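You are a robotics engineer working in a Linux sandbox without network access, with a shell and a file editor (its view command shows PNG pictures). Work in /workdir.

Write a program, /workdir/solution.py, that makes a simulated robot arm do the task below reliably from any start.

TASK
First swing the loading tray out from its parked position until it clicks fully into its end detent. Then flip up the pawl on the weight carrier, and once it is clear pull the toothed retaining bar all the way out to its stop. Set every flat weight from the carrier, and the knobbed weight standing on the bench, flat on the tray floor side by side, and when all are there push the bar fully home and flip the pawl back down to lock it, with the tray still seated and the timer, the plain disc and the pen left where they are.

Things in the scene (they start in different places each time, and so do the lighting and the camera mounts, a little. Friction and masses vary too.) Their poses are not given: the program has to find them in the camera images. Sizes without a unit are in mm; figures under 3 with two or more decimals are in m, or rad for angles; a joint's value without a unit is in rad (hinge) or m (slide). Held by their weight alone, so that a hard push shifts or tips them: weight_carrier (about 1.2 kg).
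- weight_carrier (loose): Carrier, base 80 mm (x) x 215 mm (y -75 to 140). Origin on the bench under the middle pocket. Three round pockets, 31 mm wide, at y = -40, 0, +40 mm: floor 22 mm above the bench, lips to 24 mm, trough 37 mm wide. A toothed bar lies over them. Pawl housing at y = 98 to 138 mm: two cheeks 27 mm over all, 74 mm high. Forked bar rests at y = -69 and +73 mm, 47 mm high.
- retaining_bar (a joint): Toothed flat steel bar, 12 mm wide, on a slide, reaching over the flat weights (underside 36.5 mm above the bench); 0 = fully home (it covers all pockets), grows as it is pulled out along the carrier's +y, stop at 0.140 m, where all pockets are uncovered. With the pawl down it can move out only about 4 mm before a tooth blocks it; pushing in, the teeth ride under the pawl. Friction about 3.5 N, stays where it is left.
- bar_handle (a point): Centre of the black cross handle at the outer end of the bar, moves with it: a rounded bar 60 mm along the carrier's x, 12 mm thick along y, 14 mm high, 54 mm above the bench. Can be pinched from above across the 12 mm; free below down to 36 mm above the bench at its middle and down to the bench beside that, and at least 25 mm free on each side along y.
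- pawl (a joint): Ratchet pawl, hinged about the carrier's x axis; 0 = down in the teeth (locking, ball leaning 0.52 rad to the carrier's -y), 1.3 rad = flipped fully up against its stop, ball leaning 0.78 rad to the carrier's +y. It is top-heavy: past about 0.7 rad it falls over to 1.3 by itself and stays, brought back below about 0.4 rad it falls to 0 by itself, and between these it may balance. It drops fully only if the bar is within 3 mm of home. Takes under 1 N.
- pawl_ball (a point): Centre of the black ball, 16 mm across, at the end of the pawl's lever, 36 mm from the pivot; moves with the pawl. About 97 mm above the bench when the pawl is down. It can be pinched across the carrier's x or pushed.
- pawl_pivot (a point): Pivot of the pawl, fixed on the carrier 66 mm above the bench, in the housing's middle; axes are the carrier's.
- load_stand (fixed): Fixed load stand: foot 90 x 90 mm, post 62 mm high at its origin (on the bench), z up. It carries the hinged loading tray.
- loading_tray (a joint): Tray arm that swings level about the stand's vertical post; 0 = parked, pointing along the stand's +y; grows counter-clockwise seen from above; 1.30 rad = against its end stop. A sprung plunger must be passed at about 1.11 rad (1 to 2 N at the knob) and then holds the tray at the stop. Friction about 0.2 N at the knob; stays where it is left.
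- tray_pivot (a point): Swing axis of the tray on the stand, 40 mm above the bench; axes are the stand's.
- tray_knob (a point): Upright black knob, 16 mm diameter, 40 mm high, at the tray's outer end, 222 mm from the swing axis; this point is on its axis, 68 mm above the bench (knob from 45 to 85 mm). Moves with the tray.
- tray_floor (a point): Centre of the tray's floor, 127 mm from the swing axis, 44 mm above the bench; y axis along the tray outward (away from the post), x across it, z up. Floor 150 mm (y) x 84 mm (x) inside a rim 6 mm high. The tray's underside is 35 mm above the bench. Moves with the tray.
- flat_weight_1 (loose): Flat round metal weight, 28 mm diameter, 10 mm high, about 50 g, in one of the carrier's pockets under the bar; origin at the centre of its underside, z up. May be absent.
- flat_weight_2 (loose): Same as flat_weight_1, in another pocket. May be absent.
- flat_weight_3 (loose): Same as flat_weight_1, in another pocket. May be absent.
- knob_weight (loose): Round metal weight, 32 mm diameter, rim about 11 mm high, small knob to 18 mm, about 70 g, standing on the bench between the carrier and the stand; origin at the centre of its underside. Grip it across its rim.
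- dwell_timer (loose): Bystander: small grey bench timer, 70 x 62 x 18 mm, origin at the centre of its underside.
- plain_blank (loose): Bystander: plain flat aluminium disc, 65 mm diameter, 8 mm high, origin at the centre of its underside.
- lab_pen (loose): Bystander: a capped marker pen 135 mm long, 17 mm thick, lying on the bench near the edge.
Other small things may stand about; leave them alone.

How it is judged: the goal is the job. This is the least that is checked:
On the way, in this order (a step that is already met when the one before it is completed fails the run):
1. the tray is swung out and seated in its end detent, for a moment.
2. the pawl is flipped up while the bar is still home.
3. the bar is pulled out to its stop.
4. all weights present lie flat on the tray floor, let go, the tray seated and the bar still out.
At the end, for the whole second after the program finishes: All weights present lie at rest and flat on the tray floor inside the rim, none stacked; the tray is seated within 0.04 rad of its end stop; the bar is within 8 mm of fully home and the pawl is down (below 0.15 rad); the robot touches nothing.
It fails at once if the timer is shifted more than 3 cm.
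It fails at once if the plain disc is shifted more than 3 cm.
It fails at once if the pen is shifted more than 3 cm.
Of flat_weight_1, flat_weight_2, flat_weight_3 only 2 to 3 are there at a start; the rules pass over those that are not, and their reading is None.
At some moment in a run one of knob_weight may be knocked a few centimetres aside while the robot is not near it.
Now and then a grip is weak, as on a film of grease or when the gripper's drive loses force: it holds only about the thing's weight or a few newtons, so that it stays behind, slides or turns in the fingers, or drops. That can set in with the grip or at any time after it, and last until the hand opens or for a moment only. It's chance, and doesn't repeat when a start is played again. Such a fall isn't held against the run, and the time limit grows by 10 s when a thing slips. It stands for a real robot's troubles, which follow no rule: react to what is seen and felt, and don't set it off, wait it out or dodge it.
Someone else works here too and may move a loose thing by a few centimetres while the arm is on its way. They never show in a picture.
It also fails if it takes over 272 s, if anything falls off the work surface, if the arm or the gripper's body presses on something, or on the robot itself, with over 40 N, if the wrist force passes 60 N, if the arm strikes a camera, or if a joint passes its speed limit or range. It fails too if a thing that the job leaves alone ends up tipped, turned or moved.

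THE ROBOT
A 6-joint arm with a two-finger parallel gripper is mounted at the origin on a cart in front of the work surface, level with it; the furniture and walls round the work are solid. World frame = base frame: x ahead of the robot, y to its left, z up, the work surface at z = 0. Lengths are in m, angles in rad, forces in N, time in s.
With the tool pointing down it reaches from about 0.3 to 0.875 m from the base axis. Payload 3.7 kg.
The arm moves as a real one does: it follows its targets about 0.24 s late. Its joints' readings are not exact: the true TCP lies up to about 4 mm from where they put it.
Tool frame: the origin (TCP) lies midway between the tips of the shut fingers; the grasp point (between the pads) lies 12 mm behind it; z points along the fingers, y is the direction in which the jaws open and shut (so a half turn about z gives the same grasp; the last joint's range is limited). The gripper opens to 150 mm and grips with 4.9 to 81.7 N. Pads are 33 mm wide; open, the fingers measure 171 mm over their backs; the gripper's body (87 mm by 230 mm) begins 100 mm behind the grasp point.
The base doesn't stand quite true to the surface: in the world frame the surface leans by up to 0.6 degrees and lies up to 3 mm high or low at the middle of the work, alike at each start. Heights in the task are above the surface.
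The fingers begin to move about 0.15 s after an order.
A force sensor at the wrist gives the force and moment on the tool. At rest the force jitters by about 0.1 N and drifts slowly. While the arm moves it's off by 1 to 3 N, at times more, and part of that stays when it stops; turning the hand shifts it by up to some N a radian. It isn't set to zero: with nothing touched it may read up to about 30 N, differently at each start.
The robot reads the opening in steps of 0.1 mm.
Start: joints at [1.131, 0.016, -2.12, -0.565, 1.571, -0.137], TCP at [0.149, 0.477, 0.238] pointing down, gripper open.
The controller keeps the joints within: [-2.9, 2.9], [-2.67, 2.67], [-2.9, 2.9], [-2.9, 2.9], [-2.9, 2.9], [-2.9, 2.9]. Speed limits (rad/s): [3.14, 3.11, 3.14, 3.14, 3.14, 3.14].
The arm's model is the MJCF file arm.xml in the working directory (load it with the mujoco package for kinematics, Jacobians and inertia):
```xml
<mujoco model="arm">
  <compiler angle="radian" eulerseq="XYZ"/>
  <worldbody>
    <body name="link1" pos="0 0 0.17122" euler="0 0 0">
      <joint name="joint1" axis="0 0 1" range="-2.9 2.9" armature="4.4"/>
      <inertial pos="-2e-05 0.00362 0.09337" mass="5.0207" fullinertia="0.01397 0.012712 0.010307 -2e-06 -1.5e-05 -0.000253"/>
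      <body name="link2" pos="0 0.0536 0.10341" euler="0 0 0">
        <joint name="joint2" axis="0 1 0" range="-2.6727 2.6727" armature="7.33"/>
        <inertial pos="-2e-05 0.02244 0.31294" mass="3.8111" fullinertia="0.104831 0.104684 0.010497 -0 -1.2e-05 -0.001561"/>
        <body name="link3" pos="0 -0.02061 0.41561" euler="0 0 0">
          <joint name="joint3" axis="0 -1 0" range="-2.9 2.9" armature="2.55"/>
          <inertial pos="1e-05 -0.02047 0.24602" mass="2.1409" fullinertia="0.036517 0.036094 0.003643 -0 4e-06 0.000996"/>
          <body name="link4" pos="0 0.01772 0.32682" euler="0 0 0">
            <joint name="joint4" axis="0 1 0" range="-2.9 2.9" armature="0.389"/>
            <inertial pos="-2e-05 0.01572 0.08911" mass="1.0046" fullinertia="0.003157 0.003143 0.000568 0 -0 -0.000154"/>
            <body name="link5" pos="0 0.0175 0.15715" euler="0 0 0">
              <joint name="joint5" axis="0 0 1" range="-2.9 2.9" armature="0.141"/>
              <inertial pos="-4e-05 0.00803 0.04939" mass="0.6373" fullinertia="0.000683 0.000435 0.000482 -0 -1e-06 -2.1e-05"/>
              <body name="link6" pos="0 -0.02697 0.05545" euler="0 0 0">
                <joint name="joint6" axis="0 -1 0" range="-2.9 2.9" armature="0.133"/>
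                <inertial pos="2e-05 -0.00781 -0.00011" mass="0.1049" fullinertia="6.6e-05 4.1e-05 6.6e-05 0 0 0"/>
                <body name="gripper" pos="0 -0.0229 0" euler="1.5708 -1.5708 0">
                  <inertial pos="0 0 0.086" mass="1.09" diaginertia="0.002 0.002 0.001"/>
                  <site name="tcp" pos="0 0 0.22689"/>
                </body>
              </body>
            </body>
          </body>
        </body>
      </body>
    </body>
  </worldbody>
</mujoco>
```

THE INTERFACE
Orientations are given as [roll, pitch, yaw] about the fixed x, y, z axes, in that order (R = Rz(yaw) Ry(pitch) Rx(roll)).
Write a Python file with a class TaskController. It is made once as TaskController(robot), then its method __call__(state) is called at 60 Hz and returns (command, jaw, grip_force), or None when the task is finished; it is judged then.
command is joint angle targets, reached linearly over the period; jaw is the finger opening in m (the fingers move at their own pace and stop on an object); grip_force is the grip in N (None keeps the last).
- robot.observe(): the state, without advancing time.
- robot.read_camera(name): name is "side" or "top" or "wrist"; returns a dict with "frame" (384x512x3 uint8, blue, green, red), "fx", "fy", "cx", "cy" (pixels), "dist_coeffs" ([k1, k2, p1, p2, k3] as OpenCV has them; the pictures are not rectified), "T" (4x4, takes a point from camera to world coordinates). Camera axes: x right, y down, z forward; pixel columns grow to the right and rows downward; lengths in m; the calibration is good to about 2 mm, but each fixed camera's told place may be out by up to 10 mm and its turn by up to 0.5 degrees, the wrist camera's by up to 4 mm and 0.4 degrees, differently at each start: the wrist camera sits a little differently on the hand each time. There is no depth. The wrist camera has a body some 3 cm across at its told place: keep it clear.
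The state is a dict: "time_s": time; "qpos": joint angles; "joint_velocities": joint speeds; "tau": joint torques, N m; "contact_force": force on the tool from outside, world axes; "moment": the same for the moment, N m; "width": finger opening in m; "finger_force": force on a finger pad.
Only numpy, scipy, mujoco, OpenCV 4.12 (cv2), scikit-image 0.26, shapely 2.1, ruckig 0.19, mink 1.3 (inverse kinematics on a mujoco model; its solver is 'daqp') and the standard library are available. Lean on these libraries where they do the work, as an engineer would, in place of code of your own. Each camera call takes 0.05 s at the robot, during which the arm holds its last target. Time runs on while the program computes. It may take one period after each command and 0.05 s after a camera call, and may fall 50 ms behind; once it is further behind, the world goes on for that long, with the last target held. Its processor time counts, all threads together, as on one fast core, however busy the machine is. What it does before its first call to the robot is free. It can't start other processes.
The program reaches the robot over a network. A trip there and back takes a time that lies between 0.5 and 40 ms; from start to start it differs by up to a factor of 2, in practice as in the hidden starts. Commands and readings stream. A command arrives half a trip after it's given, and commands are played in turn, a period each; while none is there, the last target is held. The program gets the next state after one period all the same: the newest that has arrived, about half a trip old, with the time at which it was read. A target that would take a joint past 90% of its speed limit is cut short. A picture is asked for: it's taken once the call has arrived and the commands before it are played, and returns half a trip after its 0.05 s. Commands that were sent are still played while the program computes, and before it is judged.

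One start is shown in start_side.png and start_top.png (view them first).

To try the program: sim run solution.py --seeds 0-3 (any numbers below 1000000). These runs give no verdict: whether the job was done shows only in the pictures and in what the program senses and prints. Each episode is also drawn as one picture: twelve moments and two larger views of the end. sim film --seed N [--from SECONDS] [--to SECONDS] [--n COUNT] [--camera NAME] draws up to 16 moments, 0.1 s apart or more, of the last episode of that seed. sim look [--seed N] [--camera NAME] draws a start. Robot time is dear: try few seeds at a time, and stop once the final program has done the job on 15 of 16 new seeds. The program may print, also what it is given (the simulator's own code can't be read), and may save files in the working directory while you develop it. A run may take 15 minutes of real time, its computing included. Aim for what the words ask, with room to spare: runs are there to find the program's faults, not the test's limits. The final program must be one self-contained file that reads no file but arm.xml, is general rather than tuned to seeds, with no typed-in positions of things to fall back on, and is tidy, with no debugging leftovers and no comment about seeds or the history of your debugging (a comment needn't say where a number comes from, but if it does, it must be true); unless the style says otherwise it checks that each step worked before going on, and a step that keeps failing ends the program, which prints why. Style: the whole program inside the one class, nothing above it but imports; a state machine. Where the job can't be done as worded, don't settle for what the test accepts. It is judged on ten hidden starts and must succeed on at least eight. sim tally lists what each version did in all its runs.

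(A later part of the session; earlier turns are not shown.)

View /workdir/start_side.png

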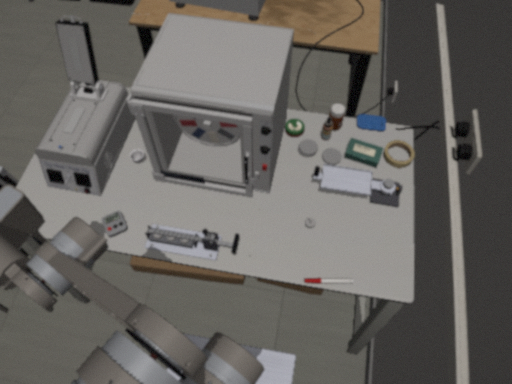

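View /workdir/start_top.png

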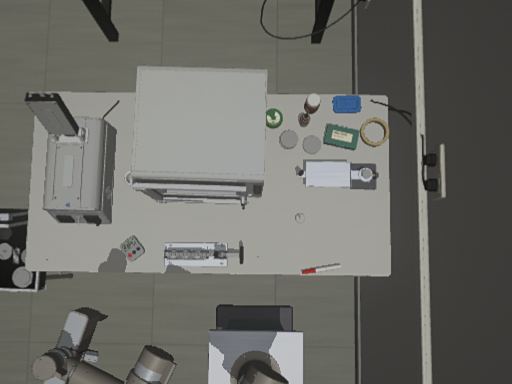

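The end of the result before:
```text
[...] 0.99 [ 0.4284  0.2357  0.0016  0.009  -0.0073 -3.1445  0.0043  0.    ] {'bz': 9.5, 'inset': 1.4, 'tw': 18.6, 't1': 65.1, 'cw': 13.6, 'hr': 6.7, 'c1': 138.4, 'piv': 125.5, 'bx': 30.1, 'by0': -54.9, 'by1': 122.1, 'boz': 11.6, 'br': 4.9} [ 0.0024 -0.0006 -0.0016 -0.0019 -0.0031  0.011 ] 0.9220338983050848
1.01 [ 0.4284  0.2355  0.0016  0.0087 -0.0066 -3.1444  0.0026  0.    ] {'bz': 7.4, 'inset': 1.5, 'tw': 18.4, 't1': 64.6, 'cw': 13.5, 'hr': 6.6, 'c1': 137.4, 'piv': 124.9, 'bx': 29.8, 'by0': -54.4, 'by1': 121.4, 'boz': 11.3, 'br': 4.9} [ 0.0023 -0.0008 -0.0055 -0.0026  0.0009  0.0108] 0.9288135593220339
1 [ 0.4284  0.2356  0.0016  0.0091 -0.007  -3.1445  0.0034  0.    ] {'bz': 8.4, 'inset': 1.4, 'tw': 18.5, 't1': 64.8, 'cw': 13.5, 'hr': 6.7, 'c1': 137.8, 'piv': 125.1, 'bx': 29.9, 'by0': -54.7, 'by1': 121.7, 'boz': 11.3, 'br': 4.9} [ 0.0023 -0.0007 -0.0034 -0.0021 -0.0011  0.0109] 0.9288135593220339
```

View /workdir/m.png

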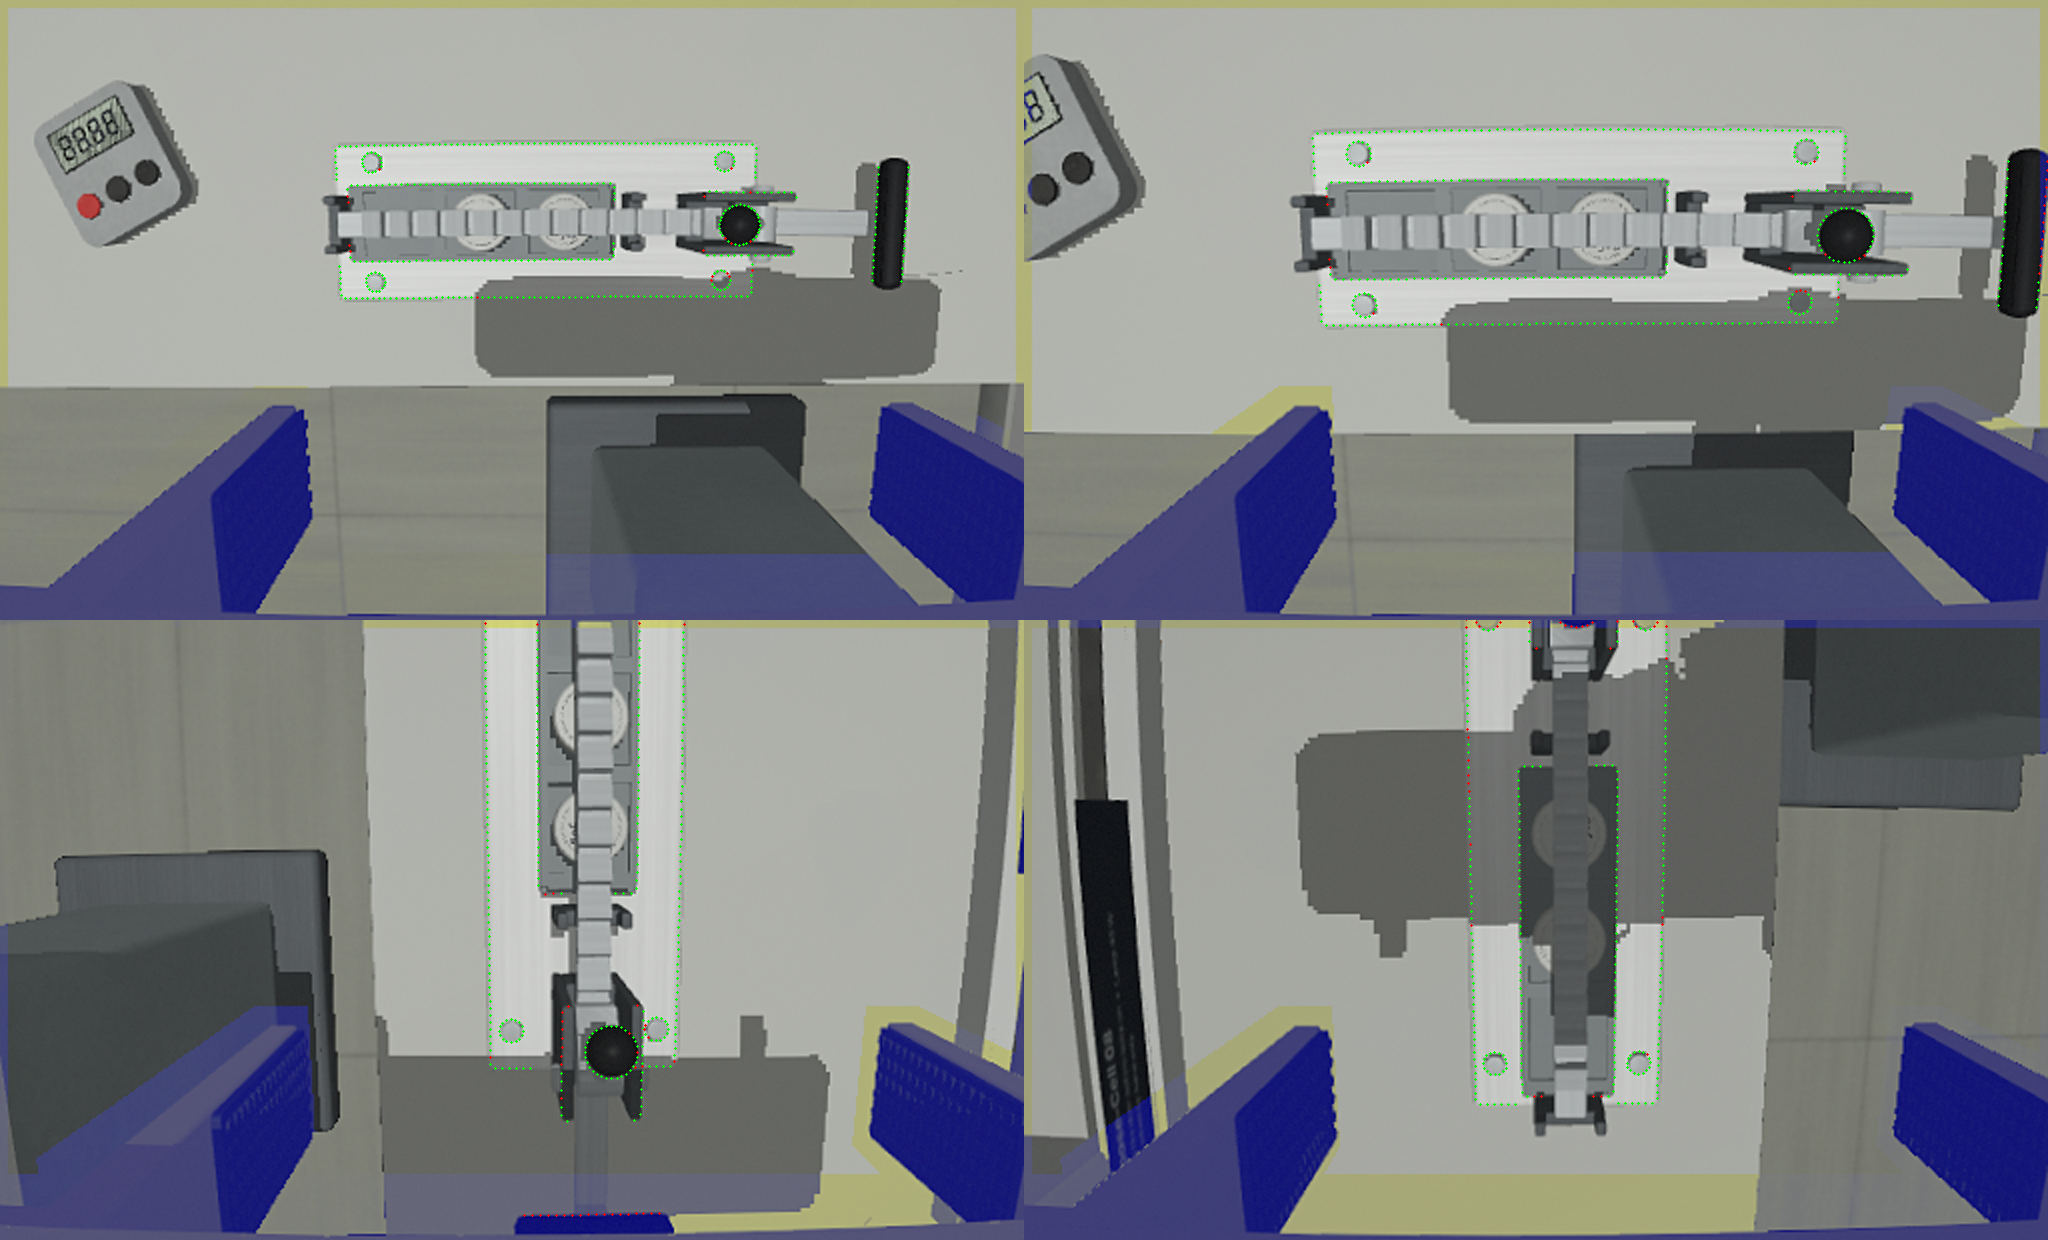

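```bash
cd /workdir; python3 - <<'E'
import re
h=open('src/0_head.py').read()
h=h.replace("BASE_TOP, TROUGH_END, HANDLE_Y, HANDLE_Z = 0.012, 0.062, 0.187, 0.054","BASE_TOP, PIVOT_Y, HANDLE_Y, HANDLE_Z = 0.0085, 0.125, 0.1905, 0.054")
h=h.replace("FOOT_TOP, KNOB_Y, FLOOR_Y, FLOOR_Z = 0.012,","FOOT_TOP, KNOB_Y, FLOOR_Y, FLOOR_Z = 0.011,")
open('src/0_head.py','w').write(h)
v=open('src/4_vision.py').read()
a=v.index("    @staticmethod\n    def _ball_centre");b=v.index("    def _ball_shape")
v=v[:a]+'''    def _ball_centre(self, pawl):
        return np.array([0, self.PIVOT_Y + 0.036 * np.sin(pawl - 0.52), 0.066 + 0.036 * np.cos(pawl - 0.52)])

    def _make_body_edges(self):
        """Edges of the carrier's body, the trough apart: its walls show, so its outline depends on the view."""
        base = self._rectangle(-0.0386, 0.0386, -0.0736, 0.1386, self.BASE_TOP, -1)
        cheeks = self._rectangle(-0.0135, 0.0135, 0.098, 0.138, 0.074, 1)
        bolts = [self._circle((x, y, 0.0115), 0.0049, 1, count=16) for x in (-0.03, 0.03) for y in (-0.055, 0.122)]
        trough = self._rectangle(-0.0185, 0.0185, -0.065, 0.065, 0.024, 1)
        return (np.vstack([base[abs(base[:, 0]) > 0.02], cheeks[abs(cheeks[:, 0]) > 0.01], *bolts]),
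                trough[(abs(trough[:, 0]) > 0.008) & (trough[:, 1] > -0.064)])

    def _body_shape(self, pose, eye):
        trough = self.trough_edges.copy()
        facing = np.cross(eye - trough[:, :3], trough[:, 3:6])[:, 2] > 0
        trough[facing, 2] = self.BASE_TOP
        return np.vstack([self.body_edges, trough])

'''+v[b:]
v=v.replace("0.0063, eye","0.0067, eye").replace("np.vstack([self.body_edges, self._ball_shape","np.vstack([self._body_shape(pose, eye), self._ball_shape")
v=v.replace("ends = visible & (abs(self.body_edges[:, 3]) > 0.5)","ends = visible & (abs(np.r_[self.body_edges[:, 3], self.trough_edges[:, 3]]) > 0.5)")
v=v.replace("for x in (-0.06, 0.020) for y","for x in (-0.06, 0.018) for y")
open('src/4_vision.py','w').write(v)
E
cat > src/1_machine.py <<'E'
    class Blocked(Exception):
        """The hand met something on its way."""

    class GaveUp(Exception):
        """A step keeps failing."""

    def __init__(self, robot):
        cv2.setNumThreads(1)
        self.robot = robot
        model = mujoco.MjModel.from_xml_path("arm.xml")
        self.commanded, self.measured = mink.Configuration(model), mink.Configuration(model)
        self.reach_task = mink.FrameTask("tcp", "site", position_cost=1.0, orientation_cost=0.3)
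        self.limits = [mink.ConfigurationLimit(model)]
        self.body_edges, self.trough_edges = self._make_body_edges()

        self.sensed = self.hand = None          # newest readings; commanded pose of the hand
        self.jaw, self.grip = self.OPEN, 30.0
        self.mount = np.zeros(6)                # correction to the wrist camera's told pose
        self.height_checked = False             # whether the camera's heights are tied to a touch
        self.carrier = self.stand = None        # poses
        self.landmark = None                    # where the carrier stood at first
        self.total = 0                          # number of weights
        self.in_pockets, self.on_tray, self.misplaced = [], [], []
        self.weight = None                      # the weight in work
        self.lost_at = None                     # where a weight was last missed
        self.attempts = collections.Counter()

        self.states = {
            "survey": self._survey, "calibrate": self._calibrate, "find stand": self._find_stand,
            "seat tray": self._seat_tray, "raise pawl": self._raise_pawl, "pull bar": self._pull_bar,
            "choose": self._choose, "view pockets": self._view_pockets, "search": self._search_bench,
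            "pick": self._pick, "place": self._place, "inspect tray": self._inspect_tray,
            "push bar": self._push_bar, "lower pawl": self._lower_pawl,
            "back off": self._back_off, "park": self._park}
        self.state, self.running, self.resume = "survey", self._survey(), None

    def __call__(self, state):
        self.sensed = state
        if self.hand is None:
            self.commanded.update(np.array(state["qpos"]))
            self.hand = self._actual()
        while self.state != "done":
            try:
                next(self.running)
                return self.commanded.q, self.jaw, self.grip
            except StopIteration as finished:
                self._enter(finished.value)
            except self.Blocked:
                print(f"Unexpected contact in state '{self.state}'.")
                if self.state != "back off":
                    self.resume = self.state
                self._enter("done" if self.state == "park" else "back off")
            except self.GaveUp as reason:
                print(f"Giving up in state '{self.state}': {reason}.")
                self._enter("park")
        return None

    def _enter(self, state):
        self.state = state
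        if state != "done":
            self.running = self.states[state]()

    def _attempt(self, limit, complaint):
        """Counts a try at a step, and ends the program once there have been too many."""
        self.attempts[complaint] += 1
        if self.attempts[complaint] > limit:
            raise self.GaveUp(f"{complaint} after {limit} tries")

    # ------------------------------------------------------------------ states

    def _survey(self):
        """Finds the carrier and the stand roughly, from above."""
        self._attempt(3, "the top camera does not show the carrier and the stand")
        yield
        view = self.robot.read_camera("top")
        (carrier, carrier_score), (tray, tray_score) = self._rough_carrier(view), self._rough_tray(view)
        if min(carrier_score, tray_score) < 0.45:
            return "survey"
        self.carrier, self.stand, self.landmark = np.r_[carrier, 0, 0], np.r_[tray, 0], carrier[:2]
        return "calibrate"

    def _calibrate(self):
        """Views the carrier with the hand turned three ways: that gives its pose and the camera's mount."""
        self._attempt(3, "the wrist camera's views of the carrier do not agree")
        views = []
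        for turn, x, y, z in ((1.3, 0.025, 0.02, 0.17), (-1.3, 0.05, 0.03, 0.13), (0, 0.05, 0.04, 0.13)):
            yield from self._move([*self._to_world(self.carrier, [x, y, z]), self._lengthwise_yaw() + turn])
            views.append((yield from self._look()))
            pose = self._fit_carrier(views[-1])
            if pose is None:
                return "calibrate"
            self.carrier = pose
        for _ in range(2):
            self.carrier, self.mount, share = self._fit(
                views, self._carrier_shape, self.carrier, [0.005, 0.005, 0.005, 0.005, 0.005, 0.03, 0.004, 0.1],
                [0.003, 0.003, 0, 0.004, 0.004, 0.006])
        if share < 0.7 or abs(self.mount[:2]).max() > 0.009:
            self.mount = np.zeros(6)
            return "calibrate"
        self.landmark = self.carrier[:2].copy()
        self._count_pockets(views[-1])
        return "find stand"

    def _find_stand(self):
        """Finds the tray's rim, then the foot under it, which tells how far the tray is swung already."""
        self._attempt(3, "the wrist camera does not show the stand")
        yaw = self._nearest(self.stand[self.YAW], 0.0)
        yield from self._travel(self._viewpoint(self._to_world(self.stand, [0, 0.09, 0]), yaw, 0.16))
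        view = yield from self._look()
        turns = self.stand[self.YAW] + np.arange(-0.12, 0.121, 0.02)
        pose, _ = self._search(view, self._tray_shape, self.stand, self.YAW, turns, 0.039)
        pose, _, _ = self._fit([view], self._tray_shape, pose, [0.005, 0.005, 0.004, 0, 0, 0.03, 0])
        heading = pose[self.YAW]
        pose, _ = self._search(view, self._foot_shape, pose, self.YAW, heading + np.arange(-1.0, 0.2, 0.02), 0.003)
        pose[self.SWING] = heading - pose[self.YAW]
        pose, _, share = self._fit([view], self._stand_shape, pose, [0.005, 0.005, 0.004, 0.002, 0.002, 0.03, 0.03])
        if share < 0.55:
            return "find stand"
        self.stand = pose
        return "seat tray"

    def _seat_tray(self):
        """Leads the knob round its arc between the fingers until the end stop is felt."""
        self._attempt(4, "the tray is not seated")
        start, slack = self.stand[self.SWING], 0.002 / self.KNOB_Y
        facing = self._nearest(self.stand[self.YAW] + np.pi / 2, -np.pi / 2)

        def at(swing):
            knob = [-self.KNOB_Y * np.sin(swing), self.KNOB_Y * np.cos(swing), 0.062]
            return np.r_[self._to_world(self.stand, knob), facing + swing]

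        self.jaw = 0.05
        yield from self._travel(self._above(at(start)))
        yield from self._descend(at(start))
        yield from self._set_jaw(0.020)
        near = max(start, self.SEATED - 0.05)
        yield from self._follow([at(s) for s in self._ramp(start, near, 0.45, 1.2)])
        yield from self._settle()
        end = self.SEATED + slack + 0.05
        yield from self._feel([at(s) for s in np.arange(near, end, 0.035 * self.PERIOD)], 5.0)
        yield from self._set_jaw(0.045)
        yield from self._rise()
        yield from self._view_tray(self.hand[3])
        if not self._seated():
            return "seat tray"
        return "inspect tray" if self.carrier[self.BAR] > self.BAR_OUT / 2 else "raise pawl"

    def _raise_pawl(self):
        yield from self._view_carrier()
        if self.carrier[self.PAWL] > self.PAWL_UP - 0.2:
            return "pull bar"
        self._attempt(4, "the pawl is not up")
        yield from self._flip_pawl(self.PAWL_UP - 0.2)
        return "raise pawl"

    def _pull_bar(self):
        view = yield from self._view_carrier()
        if self.carrier[self.BAR] > self.BAR_OUT - 0.003:
            self._count_pockets(view)
            return "choose"
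        if self.carrier[self.PAWL] < self.PAWL_UP - 0.3:
            return "raise pawl"
        self._attempt(4, "the bar is not out")
        yield from self._slide_bar(self.BAR_OUT)
        return "pull bar"

    def _choose(self):
        """Decides which weight is next, if any."""
        yield
        if self.misplaced:
            self.weight = self.misplaced.pop(0)
            return "pick"
        if self.in_pockets:
            return "view pockets"
        return "search" if len(self.on_tray) < self.total else "push bar"

    def _view_pockets(self):
        """Looks at the pockets from above the next one, and takes the weight nearest to the pawl."""
        self._attempt(12, "the pockets are not empty")
        self.jaw = 0.11
        over = self._to_world(self.carrier, [0.02, self.in_pockets[0]["pocket"], self.TRAVEL_Z])
        yield from self._travel([*over, self._lengthwise_yaw() - np.pi / 2])
        view = yield from self._look()
        pose = self._fit_carrier(view)
        if pose is None:
            view = yield from self._view_carrier()
        else:
            self.carrier = pose
        self._count_pockets(view)
        if not self.in_pockets:
            return "choose"
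        self.weight = self.in_pockets[0]
        return "pick"

    def _search_bench(self):
        """Looks for a weight that is neither in a pocket nor on the tray, starting where it should be."""
        self.jaw = self.OPEN
        handle = self._to_world(self.carrier, [0, self.HANDLE_Y + self.BAR_OUT, 0])
        between = 0.7 * handle + 0.3 * self.stand[:3] + [0.04, 0, 0]
        spots = [between, between + [0.07, -0.05, 0], between + [-0.1, -0.12, 0]]
        spots += [np.r_[self.landmark + [0.05, y], 0] for y in (-0.3, -0.15, 0.0, 0.15)]
        likely = between if self.lost_at is None else self.lost_at
        self.lost_at = None
        while spots:
            spots.sort(key=lambda spot: np.linalg.norm((spot - likely)[:2]))
            likely = spots.pop(0)
            yield from self._travel(self._viewpoint(likely, 0.0, 0.17))
            found = self._loose_weights((yield from self._look()), likely)
            if found:
                self.weight = found[0]
                return "pick"
        self._attempt(1, "a weight is nowhere to be seen")
        return "inspect tray"

    def _pick(self):
        """Looks at the weight once more from close by, grips it across its rim and lifts it."""
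        self._attempt(12, "not all weights are on the tray")
        weight = self.weight
        radius, height = self.RADIUS[weight["kind"]], self.HEIGHT[weight["kind"]]
        gap = 2 * radius + 0.014
        yaw = self._lengthwise_yaw() - np.pi / 2 if "pocket" in weight else self._grasp_yaw(weight, gap)
        self.jaw = 0.07
        hover = np.r_[weight["pose"][:3] + [0, 0, 0.035], yaw]
        if "pocket" not in weight:
            hover[2] = max(hover[2], self._tallest_near(hover, 0.06) + 0.012)
        yield from self._travel(self._above(hover))
        yield from self._move(hover, pace=self.CARRY)
        found = self._find_weights((yield from self._look()), weight["kind"], weight["pose"][:3], 0.012)
        if not found:
            self.lost_at = weight["pose"][:3]
            return "choose"
        weight["pose"] = found[0]["pose"]
        if weight.get("uneven") or not self.height_checked:
            yield from self._touch_top(weight, yaw)

        lift = 0.0035
        yield from self._set_jaw(gap, wait=self.jaw < gap)
        yield from self._move([*weight["pose"][:2], *self.hand[2:]])
        grasp = np.r_[weight["pose"][:3] + [0, 0, lift], yaw]
        yield from self._descend(grasp + [0, 0, height, 0])
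        if (yield from self._feel(self._creep(self.hand, grasp, 0.012), 2.5)):
            yield from self._move(self.hand + [0, 0, 0.001, 0], pace=self.SLOW)
        yield from self._settle(0.0005)
        weight["lift"] = self.hand[2] - weight["pose"][2]
        if weight["lift"] < height - 0.002:
            yield from self._set_jaw(0.0)
        if self._holding():
            yield from self._move(self.hand + [0, 0, 0.012, 0], pace=self.SLOW)
            yield from self._settle(0.002)
        if self._holding():
            return "place"
        print("The weight did not come with the hand.")
        self.lost_at = weight["pose"][:3]
        self.spurned.append((weight["pose"][:2], yaw))
        if self.sensed["width"] > radius:
            yield from self._set_jaw(gap)
        yield from self._rise()
        return "inspect tray" if weight["pose"][2] > self.stand[2] + 0.04 else "choose"

    def _place(self):
        """Carries the weight to a free spot of the tray and lowers it until the floor is felt."""
        rest = self._free_spot(self.RADIUS[self.weight["kind"]]) + [0, 0, self.weight["lift"], 0]
        for motion in (self._travel(self._above(rest), self.CARRY), self._descend(rest + [0, 0, 0.011, 0])):
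            for _ in motion:
                if self.weight and not self._holding():
                    print("The weight slipped out of the hand.")
                    self.weight, self.lost_at = None, self._actual()[:3]
                yield
            if not self.weight:
                return "inspect tray"
        close = rest + [0, 0, 0.003, 0]
        yield from self._feel([*self._creep(self.hand, close, 0.014),
                               *self._creep(close, rest - [0, 0, 0.008, 0], 0.005)], 1.5)
        yield from self._set_jaw(self.sensed["width"] + 0.008)
        self.in_pockets = [other for other in self.in_pockets if other is not self.weight]
        self.weight = None
        yield from self._rise()
        return "inspect tray"

    def _inspect_tray(self):
        """Sorts the weights on the tray into those flat on its floor and those on the rim or on another."""
        view = yield from self._view_tray(self._placing_yaw())
        if not self._seated():
            return "seat tray"
        floor = self._floor_pose()
        self.on_tray, self.misplaced = [], []
        for weight in self._distinct([w for kind in self.RADIUS for w in self._find_weights(view, kind, floor[:3], 0.09)]):
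            radius = self.RADIUS[weight["kind"]]
            overhang = (abs(self._to_local(floor, weight["pose"][:3])[:2]) + radius - [0.042, 0.075]).max()
            if overhang < radius + 0.002:
                weight["uneven"] = overhang > 0.002
                self.on_tray.append(weight)
        for i, weight in enumerate(self.on_tray):
            weight["uneven"] |= any(self._gap(weight, other) < -0.002 for other in self.on_tray[i + 1:])
        self.misplaced = [weight for weight in self.on_tray if weight["uneven"]]
        self.on_tray = [weight for weight in self.on_tray if not weight["uneven"]]
        return "choose"

    def _push_bar(self):
        view = yield from self._view_carrier()
        if self.carrier[self.BAR] < 0.002:
            return "lower pawl"
        if self.carrier[self.BAR] > self.BAR_OUT - 0.01:
            self._count_pockets(view)
            if self.in_pockets:
                return "choose"
        self._attempt(4, "the bar is not home")
        yield from self._slide_bar(0.0)
        return "push bar"

    def _lower_pawl(self):
        yield from self._view_carrier()
        if self.carrier[self.BAR] > 0.003:
            return "push bar"
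        if self.carrier[self.PAWL] < 0.1:
            print(f"Finished: {len(self.on_tray)} weights on the tray, bar home, pawl down.")
            return "park"
        self._attempt(4, "the pawl is not down")
        yield from self._flip_pawl(0.12)
        return "lower pawl"

    def _back_off(self):
        """Gets clear after an unexpected contact, and takes up the interrupted state again."""
        self._attempt(4, "the hand is still running into things")
        if not self._holding():
            yield from self._set_jaw(min(self.sensed["width"] + 0.008, self.OPEN))
        yield from self._rise()
        return "inspect tray" if self.resume == "place" and not self.weight else self.resume

    def _park(self):
        yield from self._rise()
        yield from self._settle()
        return "done"

E
cat > src/2_skills.py <<'E'
    # ------------------------------------------------------------------ parts of states

    def _view_carrier(self):
        """Measures the carrier's pose, its bar and its pawl."""
        yield from self._rise()
        self.jaw, height = self.OPEN, self.TRAVEL_Z + 0.01 + 0.55 * self.carrier[self.BAR]
        while True:
            over = self._to_world(self.carrier, [0.045, 0.06 + self.carrier[self.BAR] / 2, height])
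            yield from self._travel([*over, self._lengthwise_yaw()])
            view = yield from self._look()
            pose = self._fit_carrier(view)
            if pose is not None:
                self.carrier = pose
                if view["joints seen"] == {self.BAR, self.PAWL}:
                    return view
            self._attempt(6, "the wrist camera does not show the carrier with its bar and pawl")
            height = min(height + 0.06, 0.3)

    def _view_tray(self, yaw):
        """Measures the tray's angle."""
        yield from self._rise()
        self.jaw = self.OPEN
        yield from self._travel([*self._floor_pose()[:2], self.stand[2] + self.TRAVEL_Z + 0.01, yaw])
        view = yield from self._look()
        pose, _ = self._search(view, self._tray_shape, self.stand, self.SWING, np.arange(0, 1.36, 0.008))
        pose, _, share = self._fit([view], self._tray_shape, pose, [0.0002, 0.0002, 0, 0, 0, 0, 0.03])
        if share < 0.4:
            self._attempt(3, "the wrist camera does not show the tray")
            return (yield from self._view_tray(yaw - 0.4))
        self.stand = pose
        return view

    def _seated(self):
        return self.stand[self.SWING] > self.SEATED - 0.03

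    def _flip_pawl(self, goal):
        """Leads the ball along its arc between the fingers, to where it falls on by itself."""
        start = np.clip(self.carrier[self.PAWL], 0, self.PAWL_UP)
        lead = np.sign(goal - start) * 0.004

        def at(pawl, ahead):
            tips = self._ball_centre(pawl) + [0, ahead, -0.007]
            return np.r_[self._to_world(self.carrier, tips), self._lengthwise_yaw()]

        self.jaw = 0.036
        yield from self._travel(self._above(at(start, 0)))
        yield from self._descend(at(start, 0))
        yield from self._set_jaw(0.024)
        yield from self._move(at(start, lead), pace=self.SLOW)
        yield from self._follow([at(pawl, lead) for pawl in self._ramp(start, goal, 0.9, 4.0)], 10.0)
        yield from self._settle()
        yield from self._set_jaw(0.036)
        yield from self._rise()

    def _slide_bar(self, goal):
        """Slides the bar until its stop is felt. The handle has some play, so the arm cannot skew the carrier."""
        start = self.carrier[self.BAR]
        way = np.sign(goal - start)

        def at(bar):
            tips = [0, self.HANDLE_Y + bar, self.HANDLE_Z - 0.0075]
            return np.r_[self._to_world(self.carrier, tips), self._lengthwise_yaw()]

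        self.jaw = 0.032
        yield from self._travel(self._above(at(start)))
        yield from self._set_jaw(0.032)
        yield from self._descend(at(start))
        yield from self._set_jaw(0.015)
        near = goal - way * min(0.005, abs(goal - start))
        yield from self._follow([at(bar) for bar in self._ramp(start, near, 0.07, 0.12)])
        yield from self._settle()
        yield from self._feel(self._creep(self.hand, at(goal + way * 0.004), 0.007), 3.0)
        yield from self._set_jaw(0.030)
        yield from self._rise()

    def _touch_top(self, weight, yaw):
        """Feels the height of a weight with the shut fingers. The first touch sets the camera's heights right."""
        top = weight["pose"][2] + (0.018 if weight["kind"] == "knobbed" else self.HEIGHT["flat"])
        above, below = (0.02, 0.014) if weight.get("uneven") else (0.008, 0.008)
        self.jaw = 0.0
        yield from self._move([*weight["pose"][:2], *self.hand[2:]])
        yield from self._set_jaw(0.0)
        yield from self._descend([*weight["pose"][:2], top + above, yaw])
        touch = yield from self._feel(self._creep(self.hand, self.hand - [0, 0, above + below, 0], 0.006), 1.5)
        if touch:
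            error = self.hand[2] - top
            weight["pose"][2] += error
            if not weight.get("uneven"):
                self.mount[2] -= error
                self.carrier[2] += error
                self.stand[2] += error
                self.height_checked = True
        yield from self._move(self.hand + [0, 0, 0.005, 0], pace=self.SLOW)

    def _count_pockets(self, view):
        found = self._find_weights(view, "flat", self._to_world(self.carrier, [0, 0, self.POCKET_FLOOR]), 0.05)
        self.in_pockets = [dict(weight, pocket=y) for y in self.POCKETS for weight in found if np.linalg.norm(
            self._to_local(self.carrier, weight["pose"][:3])[:2] - [0, y]) < 0.004]
        self.total = max(self.total, 3, len(self.in_pockets) + 1)

    def _loose_weights(self, view, around):
        """Weights in a picture that lie on the bench or on the carrier, clearest first."""
        found = []
        for kind in self.RADIUS:
            for weight in self._find_weights(view, kind, np.r_[around[:2], self._bench_level(around)], 0.16):
                if self._tallest_near(weight["pose"], 0.002) < weight["pose"][2] + 0.005:
                    weight["uneven"] = self._tallest_near(weight["pose"], 0.013) > weight["pose"][2] + 0.005
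                    found.append(weight)
        for level, half_width in ((self.BASE_TOP, 0.045), (0.024, 0.025)):
            for weight in self._find_weights(view, "flat", self._to_world(self.carrier, [0, 0.03, level]), 0.12):
                x, y, _ = self._to_local(self.carrier, weight["pose"][:3])
                if abs(x) < half_width and -0.08 < y < 0.145:
                    found.append(dict(weight, uneven=True))
        return [weight for weight in self._distinct(found) if weight["score"] > 0.42]

    def _gap(self, one, other):
        apart = np.linalg.norm(one["pose"][:2] - other["pose"][:2])
        return apart - self.RADIUS[one["kind"]] - self.RADIUS[other["kind"]]

    def _distinct(self, weights):
        kept = []
        for weight in sorted(weights, key=lambda weight: -weight["score"]):
            if all(self._gap(weight, other) > -0.02 for other in kept):
                kept.append(weight)
        return kept

    # ------------------------------------------------------------------ planning

    @staticmethod
    def _nearest(yaw, wanted):
        """Of the yaws that give the same grasp, the one nearest to the wanted one."""
        return wanted + (yaw - wanted + np.pi / 2) % np.pi - np.pi / 2

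    def _lengthwise_yaw(self):
        """Jaws along the carrier, camera away from the robot."""
        return self._nearest(self.carrier[self.YAW], 0.0)

    def _placing_yaw(self):
        """Jaws along the tray."""
        return self._nearest(self._floor_pose()[self.YAW], np.pi / 2)

    def _bench_level(self, point):
        span = self.stand[:3] - self.carrier[:3]
        return self.carrier[2] + span[2] * (point[:2] - self.carrier[:2]) @ span[:2] / (span[:2] @ span[:2])

    def _above(self, hand):
        return np.r_[hand[:2], self._bench_level(hand) + self.TRAVEL_Z, hand[3]]

    @staticmethod
    def _viewpoint(point, yaw, height):
        """The hand's pose that shows a point in the clear part of the wrist picture."""
        return np.r_[point[:2] - Rotation.from_euler("z", yaw).apply([0.05, 0.01, 0])[:2], height, yaw]

    def _outline(self, pose, x0, x1, y0, y1):
        return shapely.Polygon(self._to_world(pose, [(x0, y0, 0), (x1, y0, 0), (x1, y1, 0), (x0, y1, 0)])[:, :2])

    def _finger_outlines(self, point, yaw, gap):
        pose = np.r_[point[:2], 0, 0, 0, yaw]
        return shapely.MultiPolygon([self._outline(pose, -0.0165, 0.0165, side * gap / 2, side * (gap / 2 + 0.011))
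                                     for side in (-1, 1)])

    def _obstacles(self):
        """Outlines and top levels of the parts of the carrier and the stand."""
        carrier, floor, handle = self.carrier, self._floor_pose(), self.HANDLE_Y + self.carrier[self.BAR]
        parts = [(carrier, -0.04, 0.04, -0.075, 0.14, 0.01), (carrier, -0.0185, 0.0185, -0.065, 0.065, 0.024),
                 (carrier, -0.014, 0.014, -0.073, -0.065, 0.047), (carrier, -0.014, 0.014, 0.069, 0.077, 0.047),
                 (carrier, -0.016, 0.016, 0.098, 0.138, 0.074), (carrier, -0.008, 0.008, 0.098, 0.16, 0.108),
                 (carrier, -0.006, 0.006, handle - 0.26, handle, 0.045),
                 (carrier, -0.03, 0.03, handle - 0.006, handle + 0.006, 0.061),
                 (self.stand, -0.045, 0.045, -0.045, 0.045, 0.062), (floor, -0.045, 0.045, -0.078, 0.078, 0.0),
                 (floor, -0.012, 0.012, 0.078, 0.107, 0.041)]
        rim = self._outline(floor, -0.045, 0.045, -0.078, 0.078) - self._outline(floor, -0.042, 0.042, -0.075, 0.075)
        return [(self._outline(*part), part[0][2] + top) for *part, top in parts] + [(rim, floor[2] + 0.006)]

    def _tallest_near(self, point, distance):
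        spot = shapely.Point(point[:2])
        return max([top for outline, top in self._obstacles() if outline.distance(spot) < distance], default=-np.inf)

    def _tray_load(self):
        return [shapely.Point(weight["pose"][:2]).buffer(self.RADIUS[weight["kind"]]) for weight in self.on_tray]

    def _grasp_yaw(self, weight, gap):
        """A yaw that leaves the fingers room, and keeps the hand out of the space behind the carrier."""
        point = weight["pose"][:3]
        in_way = shapely.union_all([outline for outline, top in self._obstacles() if top > point[2] + 0.003]
                                   + self._tray_load())
        behind = shapely.box(*(self.landmark + [0.1, -0.31]), *(self.landmark + [0.6, 0.6]))

        def merit(yaw):
            pose = np.r_[point, 0, 0, yaw]
            body = self._outline(pose, -0.026, 0.026, -0.116, 0.116) | self._outline(pose, -0.065, 0.085, -0.02, 0.04)
            fingers = self._finger_outlines(point, yaw, gap)
            failed = sum(np.cos(yaw - old) ** 8 for spot, old in self.spurned if np.linalg.norm(spot - point[:2]) < 0.01)
            return (min(fingers.distance(in_way), 0.008) / 0.004 - (fingers & in_way).area / 2e-5
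                    - (body & behind).area / 2e-4 - failed - 0.3 * abs(yaw - 0.4))

        return max(np.arange(-1.6, 1.61, 0.1), key=merit)

    def _free_spot(self, radius):
        """The hand's pose, fingertips at floor level, for setting a weight down with room round it."""
        floor, yaw = self._floor_pose(), self._placing_yaw()
        taken = shapely.union_all([self._outline(floor, -0.042, 0.042, -0.075, 0.075).exterior] + self._tray_load())

        def room(spot):
            return min(shapely.Point(spot[:2]).distance(taken) - radius,
                       self._finger_outlines(spot, yaw, 2 * radius + 0.008).distance(taken))

        for spot in self._to_world(floor, [(x, y, 0) for y in (-0.033, 0.033) for x in (0.019, -0.019)]):
            if room(spot) > 0.003:
                return np.r_[spot, yaw]
        grid = [(x, y, 0) for x in np.linspace(-0.024, 0.024, 13) for y in np.linspace(-0.044, 0.044, 23)]
        return np.r_[max(self._to_world(floor, grid), key=room), yaw]

E
cat > src/3_motion.py <<'E'
    # ------------------------------------------------------------------ motion

    def _tool(self, joints):
        self.measured.update(np.array(joints))
        return self.measured.get_transform_frame_to_world("tcp", "site").as_matrix()

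    def _actual(self):
        tool = self._tool(self.sensed["qpos"])
        return np.r_[tool[:3, 3], np.arctan2(tool[1, 0], tool[0, 0])]

    def _holding(self):
        return bool(self.weight) and abs(self.sensed["width"] - 2 * self.RADIUS[self.weight["kind"]]) < 0.0045

    def _command(self, hand):
        self.hand = np.array(hand, float)
        self.reach_task.set_target(mink.SE3.from_rotation_and_translation(
            mink.SO3.from_rpy_radians(np.pi, 0, self.hand[3]), self.hand[:3]))
        for _ in range(2):
            step = mink.solve_ik(self.commanded, [self.reach_task], 1.0, "daqp", damping=1e-6, limits=self.limits)
            self.commanded.integrate_inplace(step, 1.0)

    def _ramp(self, start, end, speed, acceleration):
        """A smooth run of values from rest to rest, one per period."""
        request, trajectory = ruckig.InputParameter(1), ruckig.Trajectory(1)
        request.current_position, request.target_position = [start], [end]
        request.max_velocity, request.max_acceleration, request.max_jerk = [speed], [acceleration], [10 * acceleration]
        ruckig.Ruckig(1).calculate(request, trajectory)
        times = np.arange(0, trajectory.duration + 1e-9, self.PERIOD) + self.PERIOD
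        return np.array([trajectory.at_time(time)[0][0] for time in times])

    def _creep(self, start, end, speed):
        return np.linspace(start, end, 2 + int(np.linalg.norm((end - start)[:3]) / speed / self.PERIOD))

    def _follow(self, path, force_limit=18.0):
        """Plays a list of hand poses. On an unexpected force the hand recoils along its way."""
        at_rest = np.array(self.sensed["contact_force"])
        for hand in path:
            push = self.sensed["contact_force"] - at_rest
            if np.linalg.norm(push) > force_limit and np.linalg.norm(self.sensed["contact_force"] - self.unloaded) > force_limit:
                actual = self._actual()
                self._command(actual + np.clip(0.5 * (actual - self.hand), -0.01, 0.01))
                yield from self._settle()
                raise self.Blocked
            self._command(hand)
            yield

    def _feel(self, path, force):
        """Plays a slow path until something resists with `force`; stops there and tells whether it did."""
        readings = []
        for _ in range(5):
            readings.append(self.sensed["contact_force"])
            yield
        at_rest = np.mean(readings, 0)
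        way = (path[-1] - path[0])[:3]
        way /= np.linalg.norm(way)
        for hand in [*path, *[path[-1]] * 20]:
            if (at_rest - self.sensed["contact_force"]) @ way > force:
                self._command(self._actual() - np.r_[0.0001 * way, 0])
                yield
                return True
            self._command(hand)
            yield
        return False

    def _move(self, *goals, pace=FAST):
        """Moves along straight legs; each starts while the one before is slowing down."""
        path, start, overlap = np.array([self.hand]), self.hand, 0
        for goal in np.array(goals, float):
            leg = goal - start
            length = max(np.linalg.norm(leg[:3]), abs(leg[3]) * pace[0] / 1.6, 1e-6)
            progress = self._ramp(0, length, *pace) / length
            easing = min(len(progress) // 2, int(pace[0] / pace[1] / self.PERIOD))
            path = np.vstack([path, np.tile(start, (len(progress) - min(overlap, easing), 1))])
            path[-len(progress):] += progress[:, None] * leg
            start, overlap = goal, easing
        yield from self._follow(path[1:])

    def _rise(self, pace=FAST):
        goal = self._above(self.hand)
        if self.hand[2] < goal[2] - 0.005:
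            yield from self._move(goal, pace=self.CARRY)

    def _descend(self, goal):
        yield from self._settle(0.004)
        yield from self._move(goal, pace=(0.14, 0.45))
        yield from self._settle()

    def _travel(self, goal, pace=FAST):
        """Moves at a safe height. Tall equipment stands behind the carrier, so a hand that has to
        turn or reach out passes the carrier's handle end along a lane, its body lengthwise."""
        goal = np.array(goal, float)
        yield from self._rise()
        lane = self.landmark[0] + 0.02
        gates = [np.r_[lane, self.landmark[1] + y, goal[2], yaw] for y, yaw in ((-0.17, -0.2), (-0.3, 0.2))]
        gates = [gate for gate in gates if (gate[1] - self.hand[1]) * (goal[1] - gate[1]) > 0]
        if all(end[0] < lane + 0.02 and abs(end[3]) < 0.4 for end in (self.hand, goal)):
            gates = []
        yield from self._move(*sorted(gates, key=lambda gate: abs(gate[1] - self.hand[1])), goal, pace=pace)

    def _settle(self, tolerance=0.001):
        """Waits until the arm has caught up with its target."""
        for _ in range(90):
            yield
            if np.linalg.norm((self._actual() - self.hand) * [1, 1, 1, 0.1]) < tolerance:
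                break

    def _look(self):
        yield from self._settle(0.0007)
        yield from self._set_jaw(self.jaw)
        self.unloaded = np.array(self.sensed["contact_force"])
        return self._picture()

    def _set_jaw(self, gap, wait=True):
        """Orders a finger opening and waits until the fingers are there or have stopped on something."""
        self.jaw, widths = gap, []
        while wait and abs(self.sensed["width"] - gap) > 0.001 and len(widths) < 150:
            widths.append(self.sensed["width"])
            if len(widths) > 24 and np.ptp(widths[-8:]) < 0.0002:
                break
            yield

E
python3 - <<'E'
m=open('src/1_machine.py').read()
m=m.replace("        self.attempts = coll","        self.spurned = []                       # (place, yaw) of grasps that failed\n        self.attempts = coll")
m=m.replace("        self.jaw, self.grip = self.OPEN","        self.unloaded = None                    # what the force sensor reads with nothing touched\n        self.jaw, self.grip = self.OPEN")
m=m.replace("            self.hand = self._actual()\n","            self.hand, self.unloaded = self._actual(), np.array(state[\"contact_force\"])\n")
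open('src/1_machine.py','w').write(m)
m=open('src/3_motion.py').read().replace("def _rise(self, pace=FAST)","def _rise(self)")
open('src/3_motion.py','w').write(m)
E
cat > dbg_tail.py <<'E'


import pickle, os, time, traceback
np.set_printoptions(precision=4, suppress=True, linewidth=200)
Base = TaskController
class TaskController(Base):
    def __init__(s, robot):
        super().__init__(robot); s.shots=[]; s.log=[]; s.txt=[]; s.name=None
    def P(s,*a): s.txt.append('%6.1f '%s.sensed['time_s']+' '.join(str(x) for x in a))
    def _enter(s, st):
        s.P('==>',st); super()._enter(st)
    def _rough_carrier(s,v):
        s.top=v; s.name='%.3f'%v['fx']; print('log',s.name); r=super()._rough_carrier(v); s.P('rough',r); return r
    def _rough_tray(s,v):
        r=super()._rough_tray(v); s.P('rough',r); return r
    def _picture(s):
        v=super()._picture(); s.shots.append(dict({k:v[k] for k in ('frame','fx','fy','cx','cy','dist_coeffs','T','tool')},width=s.sensed['width'],t=s.sensed['time_s'],state=s.state,carrier=s.carrier.copy(),stand=s.stand.copy(),mount=s.mount.copy(),landmark=s.landmark)); s.P('shot',len(s.shots)-1); return v
    def _fit(s,views,shape,*a):
        r=super()._fit(views,shape,*a)
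        if shape.__name__ not in('<lambda>',) and (shape.__name__!='_body_shape' or r[2]<.6): s.P('  fit',shape.__name__,r[0],r[1] if len(a)>2 else '','%.2f'%r[2])
        return r
    def _find_weights(s,v,k,c,r):
        f=super()._find_weights(v,k,c,r)
        if f: s.P('  w',k,' '.join('%s %.2f/%.2f'%(w['pose'][:3],w['score'],w.get('share',0)) for w in f))
        return f
    def _feel(s,path,force):
        r=yield from super()._feel(path,force); s.P('  feel',r,'left %.1f mm'%(1000*np.linalg.norm((s.hand-path[-1])[:3])),s.hand,'F',(s.sensed['contact_force']-s.unloaded).round(1),'w %.1f'%(s.sensed['width']*1000)); return r
    def __call__(s, st):
        try: r=super().__call__(st)
        except Exception: print(traceback.format_exc()); r=None
        s.log.append((s.state,np.r_[st['time_s'],s.hand,st['contact_force']-s.unloaded,st['width'],st['finger_force'],s.jaw,st['qpos']]))
        if r is None:
            pickle.dump((s.shots,s.log,s.top),open('d/%s.pkl'%s.name,'wb')); open('d/%s.txt'%s.name,'w').write('\n'.join(s.txt)+'\n')
            print('carrier',s.carrier[[0,1,5,6,7]],'from',s.landmark,'stand',s.stand[[0,1,5,6]],{k:v for k,v in s.attempts.items() if v>1})
        return r
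E
cat > build.sh <<'E'
cat src/[0-9]*.py > solution.py; cat solution.py dbg_tail.py > dbg.py
E
sh build.sh
cat > off.py <<'E'
import pickle,time,numpy as np,cv2
from solution import TaskController
np.set_printoptions(precision=4,suppress=True,linewidth=190)
t=TaskController(None)
def load(n): return pickle.load(open(f'd/{n}.pkl','rb'))
def use(v):
    t.mount=v['mount'].copy();t.carrier=v['carrier'].copy();t.stand=v['stand'].copy();t.landmark=v['landmark'];return t._prepare(dict(v),v['tool'],v['width'])
def draw(v,items=(),k=2):
    im=cv2.resize(v['frame'][:310],None,fx=k,fy=k,interpolation=cv2.INTER_CUBIC)
    for shp,p in items:
        px=t._edge_pixels(v,shp,p)[0];f=t._match(v,shp,p,None,1.25)[2]
        for a,b in zip(px,f): cv2.circle(im,tuple(((a+.5)*k-.5).round().astype(int).tolist()),1,(0,255,0) if b else (0,0,255),-1)
    if 't' in v: cv2.putText(im,'%.1f %s'%(v['t'],v['state']),(4,14),0,.5,(0,255,255))
    return im
def mont(ims,n,fn='m.png'):
    ims=list(ims)+[ims[0]*0]*(-len(ims)%n);cv2.imwrite(fn,np.vstack([np.hstack(ims[i:i+n]) for i in range(0,len(ims),n)]))
E
python3 - <<'E'
from off import *
sh,log=load('p1_1');S={c['tag']:c for c in sh}
for c in sh[2:]: t._prepare(c,c['tool'],c['st']['width'])
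t.carrier=np.r_[.435,.235,0,0,0,-3.1416,0,0]
V=[S[k] for k in('c2','c3','c0')]
for v in V: t.carrier=t._fit_carrier(v);print(t.carrier)
for i in range(2):
    t.carrier,t.mount,s=t._fit(V,t._carrier_shape,t.carrier,[0.005, 0.005, 0.005, 0.005, 0.005, 0.03, 0.004, 0.1],[0.003, 0.003, 0, 0.004, 0.004, 0.006]);print(t.carrier,t.mount,s)
W=[S[k] for k in('t0','t1','t2','k0')]
from scipy.spatial.transform import Rotation
def shp(p,eye):
    e,fz,fw,pr=p[7:];turn=Rotation.from_euler('z',p[6]).as_matrix()
    rim=t._rectangle(-.044,.044,-.077,.077,.05,-1);rim[:,0]*=(.042+e)/.044;rim[:,1]=rim[:,1]*(.075+e)/.077+.127
    E=np.vstack([rim,t._black_rod((0,.222,.046),(0,.222,.083),.008,eye@turn)]);E=np.hstack([E[:,:3]@turn.T,E[:,3:6]@turn.T,E[:,6:]])
    f=t._rectangle(-.045,.045,-.045,.045,fz,1);f[:,:2]*=fw/.045
    return np.vstack([E,f,t._circle((0,0,.062),pr,0)])
p=np.r_[.6812,-.3408,0,0,0,.055,.19,.0025,.011,.045,.015]
for i in range(3): p,_,s=t._fit(W,shp,p,[.005,.005,.005,.005,.005,.03,.03,.002,.004,.002,.002]);print(p,s)
E
```

```text
[ 0.428   0.2336 -0.0025  0.      0.     -3.1312  0.     -0.0205]
[ 0.4281  0.2376 -0.0023  0.      0.     -3.1339  0.     -0.0205]
[ 0.4265  0.2356 -0.003   0.      0.     -3.1321  0.0006  0.0004]
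[ 0.4281  0.2356 -0.0023  0.0065 -0.0066 -3.1365  0.0002  0.0021] [ 0.0017 -0.0006  0.     -0.0018  0.0001  0.0033] 0.9220338983050848
[ 0.4283  0.2357 -0.0025  0.0103 -0.0078 -3.1403  0.0002  0.0084] [ 0.0022 -0.0005  0.     -0.0015 -0.0009  0.0068] 0.9288135593220339
[ 0.6805 -0.3412  0.0031 -0.0052  0.0065  0.0586  0.1856  0.0018  0.0083  0.045   0.0158] 0.6770833333333333
[ 0.6805 -0.3412  0.0033 -0.0073  0.0084  0.0583  0.1863  0.0018  0.0079  0.045   0.0158] 0.6919642857142857
[ 0.6805 -0.3413  0.0034 -0.0081  0.0089  0.0581  0.1867  0.0018  0.0078  0.045   0.0158] 0.6919642857142857
```

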